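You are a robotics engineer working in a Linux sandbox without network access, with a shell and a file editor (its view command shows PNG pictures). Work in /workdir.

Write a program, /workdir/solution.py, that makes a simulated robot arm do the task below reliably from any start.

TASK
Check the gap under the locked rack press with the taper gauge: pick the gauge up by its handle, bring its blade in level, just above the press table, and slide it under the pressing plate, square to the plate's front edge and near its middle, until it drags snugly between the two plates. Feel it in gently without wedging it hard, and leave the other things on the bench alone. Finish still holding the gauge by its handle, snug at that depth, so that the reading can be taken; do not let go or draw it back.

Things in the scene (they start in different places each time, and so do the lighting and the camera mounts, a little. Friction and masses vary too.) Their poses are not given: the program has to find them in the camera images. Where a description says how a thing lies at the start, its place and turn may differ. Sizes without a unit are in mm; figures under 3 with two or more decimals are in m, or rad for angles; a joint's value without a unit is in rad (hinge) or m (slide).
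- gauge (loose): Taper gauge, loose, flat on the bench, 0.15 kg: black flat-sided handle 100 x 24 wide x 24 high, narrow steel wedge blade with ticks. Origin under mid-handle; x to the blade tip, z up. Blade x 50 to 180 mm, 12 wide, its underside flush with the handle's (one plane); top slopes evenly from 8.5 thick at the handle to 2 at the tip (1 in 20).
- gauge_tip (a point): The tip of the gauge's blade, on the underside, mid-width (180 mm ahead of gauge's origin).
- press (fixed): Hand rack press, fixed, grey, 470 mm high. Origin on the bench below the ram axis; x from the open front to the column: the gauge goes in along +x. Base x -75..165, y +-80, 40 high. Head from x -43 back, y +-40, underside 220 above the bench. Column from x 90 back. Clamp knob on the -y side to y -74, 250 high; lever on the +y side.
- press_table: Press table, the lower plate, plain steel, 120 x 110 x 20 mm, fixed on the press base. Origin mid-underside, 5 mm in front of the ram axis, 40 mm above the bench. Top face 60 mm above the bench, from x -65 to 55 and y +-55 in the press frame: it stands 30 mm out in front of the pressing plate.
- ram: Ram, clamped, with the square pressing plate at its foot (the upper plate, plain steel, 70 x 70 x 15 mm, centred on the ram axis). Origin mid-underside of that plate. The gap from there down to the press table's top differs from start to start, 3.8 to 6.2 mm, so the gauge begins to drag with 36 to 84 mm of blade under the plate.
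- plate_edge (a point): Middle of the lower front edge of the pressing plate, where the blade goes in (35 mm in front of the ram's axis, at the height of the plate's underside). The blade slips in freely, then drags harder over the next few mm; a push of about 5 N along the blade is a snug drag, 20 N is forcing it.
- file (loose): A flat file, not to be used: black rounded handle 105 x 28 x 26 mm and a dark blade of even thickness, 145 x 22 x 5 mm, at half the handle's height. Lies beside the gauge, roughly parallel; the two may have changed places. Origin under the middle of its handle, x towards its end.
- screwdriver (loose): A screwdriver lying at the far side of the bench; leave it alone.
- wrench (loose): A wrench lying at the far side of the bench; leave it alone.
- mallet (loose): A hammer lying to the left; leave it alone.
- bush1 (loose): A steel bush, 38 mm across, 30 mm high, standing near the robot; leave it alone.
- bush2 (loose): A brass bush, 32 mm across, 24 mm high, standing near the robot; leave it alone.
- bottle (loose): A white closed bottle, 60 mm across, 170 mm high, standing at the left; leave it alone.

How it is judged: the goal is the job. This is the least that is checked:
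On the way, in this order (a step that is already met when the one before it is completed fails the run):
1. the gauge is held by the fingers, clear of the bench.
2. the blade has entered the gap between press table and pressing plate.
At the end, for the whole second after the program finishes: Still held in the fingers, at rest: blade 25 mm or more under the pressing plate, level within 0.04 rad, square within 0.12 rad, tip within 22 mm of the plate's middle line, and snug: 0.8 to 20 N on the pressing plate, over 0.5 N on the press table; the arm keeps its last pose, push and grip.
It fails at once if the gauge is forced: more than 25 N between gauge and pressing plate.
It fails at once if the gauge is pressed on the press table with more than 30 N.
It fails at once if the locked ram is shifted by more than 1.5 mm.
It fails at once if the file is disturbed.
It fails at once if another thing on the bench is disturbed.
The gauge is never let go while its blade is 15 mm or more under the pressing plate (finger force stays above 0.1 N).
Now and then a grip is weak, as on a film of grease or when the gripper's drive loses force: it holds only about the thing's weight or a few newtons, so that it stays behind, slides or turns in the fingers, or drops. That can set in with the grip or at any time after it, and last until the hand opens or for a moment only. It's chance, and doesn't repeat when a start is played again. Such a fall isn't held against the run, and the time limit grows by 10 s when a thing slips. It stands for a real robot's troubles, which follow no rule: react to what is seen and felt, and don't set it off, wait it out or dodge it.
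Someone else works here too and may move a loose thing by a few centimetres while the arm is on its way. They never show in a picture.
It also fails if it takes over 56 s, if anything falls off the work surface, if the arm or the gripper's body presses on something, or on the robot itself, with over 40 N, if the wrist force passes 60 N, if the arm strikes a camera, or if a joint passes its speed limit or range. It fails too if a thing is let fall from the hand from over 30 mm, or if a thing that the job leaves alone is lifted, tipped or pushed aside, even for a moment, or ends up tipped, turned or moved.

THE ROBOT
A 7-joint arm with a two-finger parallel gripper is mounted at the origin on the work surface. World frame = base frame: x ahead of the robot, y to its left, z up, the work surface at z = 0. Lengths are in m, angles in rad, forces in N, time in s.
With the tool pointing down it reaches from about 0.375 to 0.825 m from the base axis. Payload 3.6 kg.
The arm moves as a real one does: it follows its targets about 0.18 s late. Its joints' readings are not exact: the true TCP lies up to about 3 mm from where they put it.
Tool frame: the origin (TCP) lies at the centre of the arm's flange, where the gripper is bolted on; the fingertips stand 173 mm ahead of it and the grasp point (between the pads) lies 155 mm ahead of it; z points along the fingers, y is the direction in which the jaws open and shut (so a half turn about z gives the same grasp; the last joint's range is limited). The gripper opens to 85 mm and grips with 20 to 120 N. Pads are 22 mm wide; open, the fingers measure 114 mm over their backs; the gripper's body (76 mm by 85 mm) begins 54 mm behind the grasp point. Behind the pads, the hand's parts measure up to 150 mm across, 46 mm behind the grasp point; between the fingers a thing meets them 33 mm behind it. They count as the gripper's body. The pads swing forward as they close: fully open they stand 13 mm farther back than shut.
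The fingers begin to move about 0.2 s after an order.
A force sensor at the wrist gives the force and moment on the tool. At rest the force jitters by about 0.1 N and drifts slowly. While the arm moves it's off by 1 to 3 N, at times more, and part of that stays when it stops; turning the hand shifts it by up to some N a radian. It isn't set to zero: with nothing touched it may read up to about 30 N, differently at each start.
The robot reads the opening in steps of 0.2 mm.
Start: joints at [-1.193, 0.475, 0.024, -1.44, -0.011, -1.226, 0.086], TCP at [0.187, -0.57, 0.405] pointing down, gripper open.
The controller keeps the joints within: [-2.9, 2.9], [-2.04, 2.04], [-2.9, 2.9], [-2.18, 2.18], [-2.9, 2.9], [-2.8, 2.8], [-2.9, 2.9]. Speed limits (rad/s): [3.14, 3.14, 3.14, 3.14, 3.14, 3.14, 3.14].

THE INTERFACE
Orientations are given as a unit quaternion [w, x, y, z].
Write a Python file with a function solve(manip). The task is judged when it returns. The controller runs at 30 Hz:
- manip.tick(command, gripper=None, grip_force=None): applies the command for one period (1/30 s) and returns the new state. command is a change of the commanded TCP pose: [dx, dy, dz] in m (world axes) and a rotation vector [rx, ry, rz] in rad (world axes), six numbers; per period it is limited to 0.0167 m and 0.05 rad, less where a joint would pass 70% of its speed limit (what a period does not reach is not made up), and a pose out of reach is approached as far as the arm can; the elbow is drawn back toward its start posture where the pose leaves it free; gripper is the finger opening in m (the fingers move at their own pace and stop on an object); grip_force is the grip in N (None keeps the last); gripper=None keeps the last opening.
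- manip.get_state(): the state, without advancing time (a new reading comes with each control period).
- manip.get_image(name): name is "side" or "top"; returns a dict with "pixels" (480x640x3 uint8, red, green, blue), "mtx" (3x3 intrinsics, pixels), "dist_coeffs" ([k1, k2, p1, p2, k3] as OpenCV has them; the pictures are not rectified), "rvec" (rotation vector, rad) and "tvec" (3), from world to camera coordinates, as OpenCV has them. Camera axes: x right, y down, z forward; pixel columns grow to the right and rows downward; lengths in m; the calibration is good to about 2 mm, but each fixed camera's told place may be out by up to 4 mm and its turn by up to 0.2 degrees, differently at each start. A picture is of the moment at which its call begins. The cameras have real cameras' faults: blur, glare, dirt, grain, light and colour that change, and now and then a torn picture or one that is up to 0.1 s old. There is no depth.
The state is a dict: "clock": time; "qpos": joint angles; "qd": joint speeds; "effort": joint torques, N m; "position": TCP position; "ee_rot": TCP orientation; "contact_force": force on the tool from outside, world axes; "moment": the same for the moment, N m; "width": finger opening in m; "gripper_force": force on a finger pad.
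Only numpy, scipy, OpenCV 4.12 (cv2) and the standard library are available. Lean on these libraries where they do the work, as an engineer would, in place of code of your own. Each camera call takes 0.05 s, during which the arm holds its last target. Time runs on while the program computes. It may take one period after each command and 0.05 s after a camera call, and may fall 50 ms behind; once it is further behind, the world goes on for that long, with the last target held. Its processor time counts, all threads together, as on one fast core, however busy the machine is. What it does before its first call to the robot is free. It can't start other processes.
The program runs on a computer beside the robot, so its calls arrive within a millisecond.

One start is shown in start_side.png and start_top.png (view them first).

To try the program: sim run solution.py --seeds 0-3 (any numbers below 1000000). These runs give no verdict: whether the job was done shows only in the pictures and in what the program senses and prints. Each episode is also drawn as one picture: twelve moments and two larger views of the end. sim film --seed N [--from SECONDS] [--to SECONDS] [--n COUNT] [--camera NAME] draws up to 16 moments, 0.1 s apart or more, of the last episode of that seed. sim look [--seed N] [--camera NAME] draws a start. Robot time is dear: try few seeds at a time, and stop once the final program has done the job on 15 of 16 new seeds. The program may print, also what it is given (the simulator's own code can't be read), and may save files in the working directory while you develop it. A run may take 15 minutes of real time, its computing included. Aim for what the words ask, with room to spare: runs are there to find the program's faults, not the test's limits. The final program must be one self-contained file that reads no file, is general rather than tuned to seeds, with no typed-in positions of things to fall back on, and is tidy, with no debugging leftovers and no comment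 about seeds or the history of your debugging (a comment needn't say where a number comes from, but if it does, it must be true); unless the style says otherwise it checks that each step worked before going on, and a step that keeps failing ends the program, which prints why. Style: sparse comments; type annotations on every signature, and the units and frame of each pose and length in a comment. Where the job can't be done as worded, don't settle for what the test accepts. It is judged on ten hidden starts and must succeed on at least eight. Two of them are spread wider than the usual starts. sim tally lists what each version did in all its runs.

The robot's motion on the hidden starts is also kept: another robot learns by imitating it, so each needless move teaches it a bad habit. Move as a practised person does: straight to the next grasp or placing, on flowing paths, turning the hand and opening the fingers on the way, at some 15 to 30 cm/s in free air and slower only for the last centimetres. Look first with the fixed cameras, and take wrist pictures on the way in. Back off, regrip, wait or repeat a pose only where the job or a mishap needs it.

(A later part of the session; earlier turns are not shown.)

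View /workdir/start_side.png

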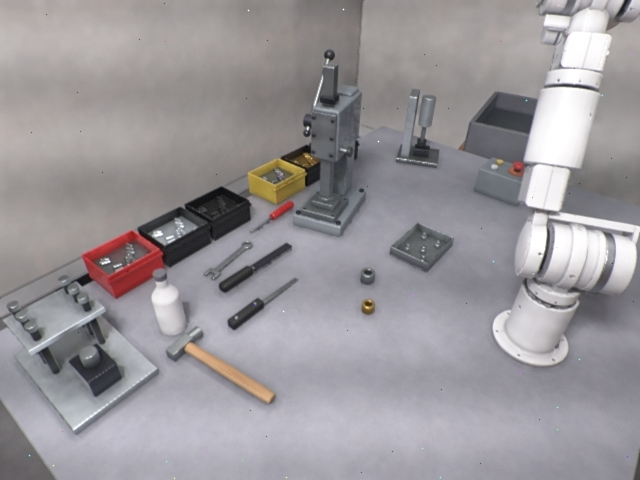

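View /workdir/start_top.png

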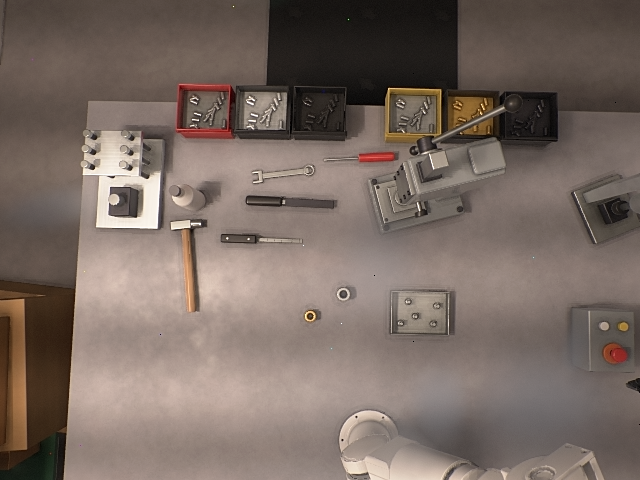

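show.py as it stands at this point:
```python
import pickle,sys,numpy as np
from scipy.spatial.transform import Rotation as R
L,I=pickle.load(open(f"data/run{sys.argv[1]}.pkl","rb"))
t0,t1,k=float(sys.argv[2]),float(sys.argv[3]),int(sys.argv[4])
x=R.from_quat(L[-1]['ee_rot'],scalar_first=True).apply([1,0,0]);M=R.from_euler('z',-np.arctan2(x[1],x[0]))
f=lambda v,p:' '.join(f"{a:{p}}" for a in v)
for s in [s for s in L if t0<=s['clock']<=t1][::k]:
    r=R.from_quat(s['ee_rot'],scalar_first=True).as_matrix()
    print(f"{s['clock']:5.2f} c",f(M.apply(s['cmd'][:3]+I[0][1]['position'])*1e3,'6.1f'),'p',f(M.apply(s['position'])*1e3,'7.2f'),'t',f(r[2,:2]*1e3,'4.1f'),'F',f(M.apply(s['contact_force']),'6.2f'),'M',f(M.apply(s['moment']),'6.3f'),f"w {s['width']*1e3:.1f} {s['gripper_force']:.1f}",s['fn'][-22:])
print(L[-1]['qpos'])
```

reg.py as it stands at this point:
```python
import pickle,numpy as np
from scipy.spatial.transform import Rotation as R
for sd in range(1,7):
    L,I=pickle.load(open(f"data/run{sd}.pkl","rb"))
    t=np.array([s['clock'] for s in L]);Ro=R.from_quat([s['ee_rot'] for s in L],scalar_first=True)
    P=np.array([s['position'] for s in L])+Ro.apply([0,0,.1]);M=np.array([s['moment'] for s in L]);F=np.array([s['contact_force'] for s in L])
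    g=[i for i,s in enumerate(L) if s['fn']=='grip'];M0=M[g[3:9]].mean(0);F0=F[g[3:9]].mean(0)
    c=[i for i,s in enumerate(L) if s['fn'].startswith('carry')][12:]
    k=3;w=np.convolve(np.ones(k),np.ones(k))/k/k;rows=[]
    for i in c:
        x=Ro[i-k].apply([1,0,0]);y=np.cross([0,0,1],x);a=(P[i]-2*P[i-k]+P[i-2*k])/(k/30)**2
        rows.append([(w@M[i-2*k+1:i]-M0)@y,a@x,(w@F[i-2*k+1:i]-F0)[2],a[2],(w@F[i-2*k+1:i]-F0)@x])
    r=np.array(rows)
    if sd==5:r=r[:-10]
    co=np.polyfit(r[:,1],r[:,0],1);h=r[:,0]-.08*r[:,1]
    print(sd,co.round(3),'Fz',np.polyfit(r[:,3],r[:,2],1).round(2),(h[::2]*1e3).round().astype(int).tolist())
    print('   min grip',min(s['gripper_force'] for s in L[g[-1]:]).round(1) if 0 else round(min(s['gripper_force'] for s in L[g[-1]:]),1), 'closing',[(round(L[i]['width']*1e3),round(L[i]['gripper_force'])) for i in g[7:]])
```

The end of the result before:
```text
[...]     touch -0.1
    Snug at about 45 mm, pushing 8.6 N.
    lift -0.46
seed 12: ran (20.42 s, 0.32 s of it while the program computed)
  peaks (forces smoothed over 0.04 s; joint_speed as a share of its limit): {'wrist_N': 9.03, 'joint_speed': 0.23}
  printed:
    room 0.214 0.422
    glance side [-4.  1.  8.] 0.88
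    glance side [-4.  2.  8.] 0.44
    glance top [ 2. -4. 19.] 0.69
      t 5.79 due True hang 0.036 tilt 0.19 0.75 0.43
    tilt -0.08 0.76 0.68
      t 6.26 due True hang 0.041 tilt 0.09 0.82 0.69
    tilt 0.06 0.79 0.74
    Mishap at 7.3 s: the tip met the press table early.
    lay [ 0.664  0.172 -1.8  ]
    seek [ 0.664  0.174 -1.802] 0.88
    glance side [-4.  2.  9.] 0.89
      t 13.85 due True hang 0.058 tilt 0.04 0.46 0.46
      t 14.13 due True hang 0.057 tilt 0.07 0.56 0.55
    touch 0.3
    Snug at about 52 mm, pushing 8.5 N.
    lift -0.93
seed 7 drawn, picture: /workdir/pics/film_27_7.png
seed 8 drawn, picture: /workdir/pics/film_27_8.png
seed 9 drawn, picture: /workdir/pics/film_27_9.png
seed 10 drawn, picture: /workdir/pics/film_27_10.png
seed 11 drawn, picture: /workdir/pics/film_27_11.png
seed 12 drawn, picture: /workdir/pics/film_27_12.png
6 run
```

```bash
cd /workdir; python3 show.py 12 5.0 6.0 1 | cut -c1-135;python3 show.py 12 6.9 7.6 2 | cut -c1-135; echo;  python3 show.py 10 11.6 13 2 | cut -c1-135; python3 show.py 9 8 13 6 | cut -c1-135
cat > gl.py <<'E'
import pickle,sys,numpy as np,cv2,z
from scipy.spatial.transform import Rotation as R
T=[]
for sd in sys.argv[1:]:
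  L,I=pickle.load(open(f"data/run{sd}.pkl","rb"))
  for n,s,im in I[2:]:
    l=[l for l in L if l['clock']<=s['clock']+1e-6]
    if not l or 'carry' not in l[-1]['fn'] or n!='side':continue
    x=R.from_quat(s['ee_rot'],scalar_first=True).apply([1,0,0]);x*=-np.sign(x[1]);g=s['position']-[0,0,.177]
    o=(z.proj(im,g+x*.07)[0]-[60,45]).astype(int)
    a=cv2.resize(im['pixels'][o[1]:o[1]+90,o[0]:o[0]+120],None,fx=3,fy=3,interpolation=cv2.INTER_CUBIC)
    cv2.circle(a,tuple(np.int32((z.proj(im,g+x*.19)[0]-o+.5)*3)),2,(255,0,0),-1)
    cv2.putText(a,f"{sd} {s['clock']:.2f}",(5,20),0,.6,(255,255,0),2);T.append(a)
while len(T)%5:T.append(a*0)
cv2.imwrite('a.png',np.vstack([np.hstack(T[i:i+5]) for i in range(0,len(T),5)])[...,::-1])
E
python3 gl.py 7 8 9 10 11 12
```

View /workdir/a.png

```text
 5.03 c -290.2  543.2  176.9 p -289.57  542.21  178.32 t -1.2  5.3 F  -7.25   0.51  -1.61 M -0.086 -0.323  0.266 w 50.0 0.0 gauge_the_g
 5.06 c -290.2  543.2  176.9 p -289.57  542.04  177.89 t -1.2  5.6 F  -7.37   0.55  -1.76 M -0.081 -0.324  0.259 w 50.0 0.0 gauge_the_g
 5.09 c -290.2  543.2  176.9 p -289.56  541.88  177.56 t -1.2  5.9 F  -7.14   0.64  -1.62 M -0.086 -0.320  0.265 w 46.5 0.0 gauge_the_g
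 5.12 c -290.2  543.2  176.9 p -289.53  541.70  177.28 t -1.1  6.3 F  -6.80   0.54  -1.86 M -0.086 -0.319  0.264 w 41.7 0.0 gauge_the_g
 5.16 c -290.2  543.2  176.9 p -289.48  541.52  177.05 t -1.1  6.7 F  -7.40   0.60  -1.46 M -0.078 -0.327  0.269 w 36.7 0.0 gauge_the_g
 5.19 c -290.2  543.2  176.9 p -289.43  541.34  176.85 t -1.0  7.1 F  -7.05   0.25  -1.74 M -0.079 -0.317  0.248 w 31.7 0.0 gauge_the_g
 5.22 c -290.2  543.2  176.9 p -289.37  541.17  176.68 t -1.0  7.5 F  -7.10   0.39  -1.68 M -0.083 -0.317  0.273 w 26.7 0.0 gauge_the_g
 5.26 c -290.2  543.2  176.9 p -289.42  541.19  176.91 t -0.8  7.9 F  -6.96   0.66  -1.40 M -0.127 -0.309  0.255 w 23.0 51.8 gauge_the_
 5.29 c -290.2  543.2  176.9 p -289.61  541.27  176.85 t -1.1  6.8 F  -7.19   0.78  -2.58 M -0.064 -0.331  0.258 w 23.0 51.6 gauge_the_
 5.33 c -290.2  543.2  177.6 p -289.69  541.29  176.85 t -1.1  6.7 F  -7.21   0.41  -2.96 M -0.070 -0.307  0.263 w 23.0 51.6 ge_the_gap
 5.36 c -290.2  543.2  178.9 p -289.71  541.32  176.84 t -1.1  6.9 F  -7.12   0.47  -2.05 M -0.100 -0.353  0.268 w 23.0 51.7 ge_the_gap
 5.39 c -290.2  543.2  180.9 p -289.72  541.35  176.87 t -1.2  6.9 F  -6.97   0.45  -3.44 M -0.080 -0.331  0.249 w 23.0 51.6 ge_the_gap
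 5.42 c -290.2  543.2  183.6 p -289.76  541.42  177.03 t -1.4  6.5 F  -7.02   0.20  -3.71 M -0.110 -0.305  0.263 w 23.0 51.5 ge_the_gap
 5.46 c -290.2  543.2  186.9 p -289.89  541.61  177.32 t -1.6  6.0 F  -7.05   0.44  -3.36 M -0.100 -0.288  0.259 w 23.0 51.4 ge_the_gap
 5.49 c -290.2  543.2  190.9 p -289.99  541.72  177.64 t -1.7  6.6 F  -7.16   0.51  -3.43 M -0.064 -0.276  0.274 w 23.0 51.4 ge_the_gap
 5.53 c -290.2  543.3  195.6 p -289.94  541.62  178.13 t -1.7  8.6 F  -7.44   0.82  -4.31 M -0.082 -0.270  0.274 w 23.0 51.3 ge_the_gap
 5.56 c -290.2  543.3  200.9 p -289.81  541.43  179.42 t -1.6 10.6 F  -6.97   0.24  -4.51 M -0.097 -0.305  0.258 w 23.3 34.7 ge_the_gap
 5.59 c -290.2  543.5  206.9 p -289.72  541.44  181.89 t -1.5 11.5 F  -6.69   0.57  -4.60 M -0.110 -0.328  0.268 w 23.3 30.7 ge_the_gap
 5.62 c -290.2  543.7  213.6 p -289.70  541.61  185.35 t -1.4 11.3 F  -7.55   0.37  -4.85 M -0.097 -0.330  0.269 w 23.3 29.3 ge_the_gap
 5.66 c -290.1  544.2  220.6 p -289.72  541.84  189.62 t -1.4 10.6 F  -7.05   0.50  -4.73 M -0.111 -0.280  0.267 w 22.8 55.4 ge_the_gap
 5.69 c -289.9  545.0  227.3 p -289.75  542.11  194.63 t -1.4  9.9 F  -6.87   0.42  -5.03 M -0.106 -0.283  0.269 w 22.8 55.4 ge_the_gap
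 5.72 c -289.7  546.1  233.5 p -289.78  542.43  200.28 t -1.3  9.1 F  -7.00   0.05  -4.10 M -0.103 -0.298  0.273 w 22.8 55.4 ge_the_gap
 5.76 c -289.5  547.8  239.3 p -289.83  542.87  206.31 t -1.3  8.2 F  -7.07   0.40  -4.06 M -0.095 -0.268  0.253 w 22.8 55.4 ge_the_gap
 5.79 c -289.1  550.2  244.4 p -289.88  543.45  212.46 t -1.2  7.5 F  -7.56   0.79  -3.37 M -0.125 -0.276  0.256 w 22.8 55.4 ge_the_gap
 5.92 c -288.5  553.2  248.8 p -290.44  546.90  233.87 t -1.1  4.0 F  -7.98   1.57  -1.94 M -0.056 -0.268  0.268 w 22.8 55.5 ge_the_gap
 5.96 c -287.9  556.9  252.2 p -290.46  547.43  236.97 t -1.4  4.3 F  -7.64   0.43  -2.84 M -0.116 -0.244  0.280 w 22.8 55.5 ge_the_gap
 5.99 c -287.2  561.3  255.0 p -290.19  548.15  239.59 t -1.5  5.6 F  -7.13   0.02  -3.84 M -0.137 -0.252  0.262 w 22.8 55.5 ge_the_gap
[ 0.06727687  0.77751255  0.06129492 -1.35889771 -0.04355265 -1.00881687
  1.90954197]
 6.92 c -232.6  664.5  250.9 p -238.80  660.43  259.87 t -2.6  4.2 F  -8.11   1.04  -2.92 M -0.064 -0.262  0.278 w 22.8 55.6 ge_the_gap
 6.99 c -231.3  664.7  248.1 p -231.77  663.26  257.18 t  0.5  4.4 F  -5.72   1.47  -3.47 M -0.017 -0.476  0.268 w 22.8 55.6 ge_the_gap
 7.06 c -230.6  664.7  245.7 p -230.73  664.27  254.77 t -1.3  5.3 F -10.95  -1.02  -4.38 M -0.267  0.109  0.258 w 22.8 55.6 ge_the_gap
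 7.12 c -230.2  664.8  243.7 p -231.17  664.90  252.30 t -2.8  1.6 F  -7.44   0.35  -2.90 M -0.084 -0.241  0.267 w 22.8 55.6 ge_the_gap
 7.19 c -229.9  664.8  242.1 p -231.26  664.81  249.44 t -3.2  0.7 F  -7.10   0.16  -2.70 M -0.083 -0.261  0.262 w 22.8 55.6 ge_the_gap
 7.26 c -229.8  664.8  240.8 p -231.09  664.38  246.73 t -2.6  2.0 F  -7.20  -0.01  -3.19 M -0.064 -0.276  0.269 w 22.8 55.6 ge_the_gap
 7.33 c -229.7  664.8  239.7 p -231.06  664.19  244.84 t -2.1  2.2 F  -7.79   0.22  -0.35 M -0.056 -0.533  0.239 w 22.8 55.9 ge_the_gap
 7.39 c -230.4  664.5  242.2 p -231.49  663.57  243.50 t -0.6  4.1 F  -7.11   1.25  -0.22 M -0.020 -0.695  0.294 w 22.8 55.9 start_afre
 7.46 c -230.4  664.5  242.2 p -231.87  663.04  242.94 t  1.2  5.4 F  -6.46   1.45  -0.28 M  0.101 -0.929  0.403 w 22.8 56.0 start_afre
 7.53 c -230.4  664.5  242.2 p -231.83  663.10  242.80 t  0.9  5.0 F  -6.66   1.45  -0.32 M  0.115 -0.862  0.438 w 22.8 56.0 start_afre
 7.59 c -231.1  664.5  242.2 p -231.65  663.31  242.67 t -0.6  4.2 F  -6.27   1.74   0.24 M  0.088 -0.812  0.360 w 22.8 55.9 _afresh/la
[ 0.06727687  0.77751255  0.06129492 -1.35889771 -0.04355265 -1.00881687
  1.90954197]

11.62 c  -60.5  671.9  237.2 p  -64.13  670.95  237.57 t -1.4  4.6 F  -9.24   0.20   4.31 M -0.142 -0.020 -0.241 w 23.0 51.2 gauge_the_
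11.69 c  -59.1  671.9  237.1 p  -62.71  670.95  237.56 t -1.4  4.6 F  -9.28  -0.18   3.83 M -0.136 -0.030 -0.255 w 23.0 51.2 gauge_the_
11.76 c  -57.8  671.9  237.1 p  -61.30  670.95  237.56 t -1.4  4.6 F  -9.24  -0.18   3.98 M -0.132 -0.026 -0.239 w 23.0 51.2 gauge_the_
11.82 c  -56.5  671.9  237.1 p  -59.91  670.95  237.54 t -1.4  4.6 F  -9.50  -0.21   3.72 M -0.123 -0.033 -0.240 w 23.0 51.2 gauge_the_
11.89 c  -55.1  671.9  237.1 p  -58.52  670.96  237.54 t -1.4  4.6 F  -9.38  -0.42   3.88 M -0.123 -0.039 -0.246 w 23.0 51.2 gauge_the_
11.96 c  -53.8  671.9  237.1 p  -57.15  670.95  237.52 t -1.4  4.6 F  -9.32   0.13   3.71 M -0.133 -0.044 -0.261 w 23.0 51.2 gauge_the_
12.03 c  -52.5  671.9  237.1 p  -55.80  670.95  237.51 t -1.4  4.6 F  -9.21   0.19   4.02 M -0.149 -0.026 -0.253 w 23.0 51.2 gauge_the_
12.09 c  -51.1  671.9  237.1 p  -54.46  670.95  237.49 t -1.4  4.6 F  -9.37   0.18   3.98 M -0.143 -0.014 -0.245 w 23.0 51.2 gauge_the_
12.16 c  -49.8  671.9  237.1 p  -53.15  670.94  237.47 t -1.5  4.6 F  -9.49   0.32   3.85 M -0.126  0.035 -0.250 w 23.0 51.2 gauge_the_
12.22 c  -48.5  671.9  237.1 p  -52.13  670.92  237.44 t -1.9  4.6 F  -9.86   0.35   3.93 M -0.138  0.188 -0.243 w 23.0 51.2 gauge_the_
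12.29 c  -47.1  671.9  237.1 p  -51.95  670.85  237.44 t -1.9  4.6 F  -9.29   0.02   3.70 M -0.133  0.076 -0.282 w 23.0 51.2 gauge_the_
12.36 c  -45.8  671.9  237.0 p  -52.06  670.64  237.43 t -1.4  5.0 F  -8.84   0.26   3.85 M -0.176 -0.024 -0.281 w 23.0 51.2 gauge_the_
12.43 c  -44.5  671.8  237.0 p  -52.04  670.47  237.42 t -1.4  5.5 F  -9.81  -0.23   4.50 M -0.198  0.085 -0.279 w 23.0 51.2 gauge_the_
12.49 c  -43.2  671.8  237.0 p  -50.66  670.66  237.43 t -2.7  4.3 F -12.92  -0.47   4.39 M -0.191  0.655 -0.293 w 23.0 51.2 gauge_the_
12.56 c  -43.0  671.8  237.0 p  -49.43  670.74  237.43 t -3.9  4.0 F -16.38  -0.74   4.34 M -0.164  1.173 -0.275 w 23.0 51.3 gauge_the_
12.62 c  -43.0  671.8  237.0 p  -48.67  670.77  237.43 t -4.9  3.8 F -18.30  -0.24   4.50 M -0.168  1.486 -0.267 w 23.0 51.3 _the_gap/s
12.69 c  -43.0  671.8  237.0 p  -48.41  670.76  237.43 t -5.4  3.8 F -19.22  -0.17   4.18 M -0.170  1.583 -0.304 w 23.0 51.3 _the_gap/s
12.76 c  -43.0  671.8  237.0 p  -48.33  670.75  237.43 t -5.6  3.8 F -19.27  -0.47   4.84 M -0.180  1.596 -0.319 w 23.0 51.2 _the_gap/s
12.82 c  -43.0  671.8  237.0 p  -48.31  670.75  237.42 t -5.7  3.8 F -19.30  -0.27   4.94 M -0.176  1.572 -0.337 w 23.0 51.2 _the_gap/s
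12.89 c  -43.0  671.8  237.0 p  -48.31  670.75  237.42 t -5.7  3.8 F -19.07  -0.28   4.78 M -0.180  1.550 -0.336 w 23.0 51.3 _the_gap/s
12.96 c  -43.0  671.8  237.0 p  -48.31  670.75  237.42 t -5.8  3.8 F -19.07  -0.14   4.82 M -0.175  1.516 -0.351 w 23.0 51.3 _the_gap/s
[-0.09481286  0.76085006  0.05790355 -1.39570305 -0.04027102 -0.98915953
  1.74006879]
 8.03 c   55.9  624.3  237.3 p   59.31  623.01  238.76 t -1.3  4.6 F   1.94  -3.35  -5.39 M -0.025 -0.048  0.025 w 23.0 52.4 ge_the_gap
 8.22 c   55.9  624.3  236.3 p   56.64  622.99  237.34 t -1.6  5.3 F   1.30  -3.17  -5.27 M -0.032 -0.010  0.033 w 23.0 52.4 ge_the_gap
 8.43 c   58.1  624.3  236.9 p   55.45  622.80  236.35 t -1.2  6.0 F   1.28  -3.61  -4.18 M -0.020 -0.219  0.038 w 23.0 52.5 gauge_the_
 8.62 c   62.5  624.3  237.0 p   55.52  622.89  236.59 t -1.4  5.8 F   1.18  -3.30  -3.95 M -0.071 -0.158 -0.039 w 23.0 52.5 gauge_the_
 8.82 c   66.9  624.3  237.1 p   59.36  623.46  237.06 t -1.6  4.8 F   1.19  -2.95  -5.05 M -0.023 -0.047  0.022 w 23.0 52.5 gauge_the_
 9.03 c   71.3  624.3  237.1 p   66.61  623.31  237.23 t -1.4  4.7 F   1.20  -3.45  -5.49 M -0.021 -0.023  0.031 w 23.0 52.5 gauge_the_
 9.22 c   75.7  624.3  237.0 p   72.24  623.22  237.34 t -1.4  4.7 F   1.61  -3.01  -4.68 M -0.020 -0.025  0.018 w 23.0 52.5 gauge_the_
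 9.43 c   80.9  624.2  237.0 p   76.57  623.26  237.39 t -1.5  4.6 F   1.70  -3.20  -5.31 M -0.029 -0.015  0.023 w 23.0 52.5 gauge_the_
 9.62 c   88.4  624.2  237.0 p   81.41  623.37  237.40 t -1.4  4.6 F   1.27  -3.37  -5.15 M -0.022 -0.017  0.025 w 23.0 52.5 gauge_the_
 9.82 c   96.4  624.2  237.0 p   88.92  623.35  237.40 t -1.3  4.6 F   1.25  -3.02  -4.76 M -0.024 -0.009  0.026 w 23.0 52.5 gauge_the_
10.03 c  102.6  624.2  237.0 p   97.11  623.27  237.40 t -1.3  4.6 F   1.25  -3.19  -5.95 M -0.020 -0.029  0.031 w 23.0 52.5 gauge_the_
10.22 c  106.6  624.2  237.0 p  104.10  623.02  237.40 t -1.4  4.6 F   1.25  -3.27  -5.24 M -0.033 -0.021  0.025 w 23.0 52.5 gauge_the_
10.43 c  110.6  624.2  237.0 p  109.76  622.75  237.40 t -1.4  4.6 F   1.44  -3.03  -5.34 M -0.035 -0.026  0.022 w 23.0 52.5 gauge_the_
10.62 c  114.6  624.2  237.0 p  112.30  623.00  237.38 t -1.5  4.6 F   1.44  -3.20  -5.55 M -0.024 -0.018  0.027 w 23.0 52.5 gauge_the_
10.82 c  118.6  624.1  237.0 p  114.44  623.33  237.36 t -1.4  4.6 F   1.29  -3.01  -4.96 M -0.012 -0.004  0.024 w 23.0 52.5 gauge_the_
11.03 c  122.6  624.1  237.0 p  117.85  623.43  237.36 t -1.4  4.6 F   1.34  -3.11  -5.46 M -0.028 -0.028  0.023 w 23.0 52.5 gauge_the_
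11.22 c  126.6  624.1  237.0 p  122.45  623.31  237.36 t -1.4  4.6 F   1.56  -2.98  -5.37 M -0.018 -0.011  0.028 w 23.0 52.5 gauge_the_
11.43 c  130.6  624.1  237.0 p  126.91  623.21  237.36 t -1.4  4.6 F   1.94  -3.04  -5.25 M -0.026 -0.008  0.023 w 23.0 52.5 gauge_the_
11.62 c  134.6  624.1  237.0 p  131.02  623.18  237.35 t -1.4  4.6 F   1.81  -3.38  -5.39 M -0.025 -0.004  0.018 w 23.0 52.5 gauge_the_
11.82 c  138.6  624.1  236.9 p  135.01  623.17  237.35 t -1.4  4.6 F   1.41  -3.50  -5.46 M -0.024 -0.019  0.028 w 23.0 52.5 gauge_the_
12.03 c  142.6  624.1  236.9 p  138.99  623.16  237.33 t -1.4  4.6 F   1.86  -2.96  -5.15 M -0.029 -0.017  0.027 w 23.0 52.5 gauge_the_
12.22 c  146.6  624.1  236.9 p  142.98  623.16  237.32 t -1.4  4.6 F   1.59  -2.88  -5.22 M -0.022 -0.007  0.037 w 23.0 52.4 gauge_the_
12.43 c  150.5  624.1  236.9 p  144.83  623.37  237.26 t -1.8  6.0 F   1.23  -4.70  -4.15 M -0.284 -0.011 -0.121 w 23.0 52.5 gauge_the_
12.62 c  152.9  624.1  237.0 p  147.53  623.75  237.28 t -3.7  4.7 F  -6.58  -3.52  -3.19 M -0.097  1.251 -0.027 w 23.0 52.7 gauge_the_
12.82 c  152.9  624.1  237.0 p  148.25  623.87  237.27 t -5.1  4.9 F  -8.04  -4.55  -1.97 M -0.222  1.515 -0.111 w 23.0 52.8 _the_gap/s
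[-0.01277489  0.71168526  0.04106235 -1.49719192 -0.02764969 -0.93922291
  1.43027939]
```

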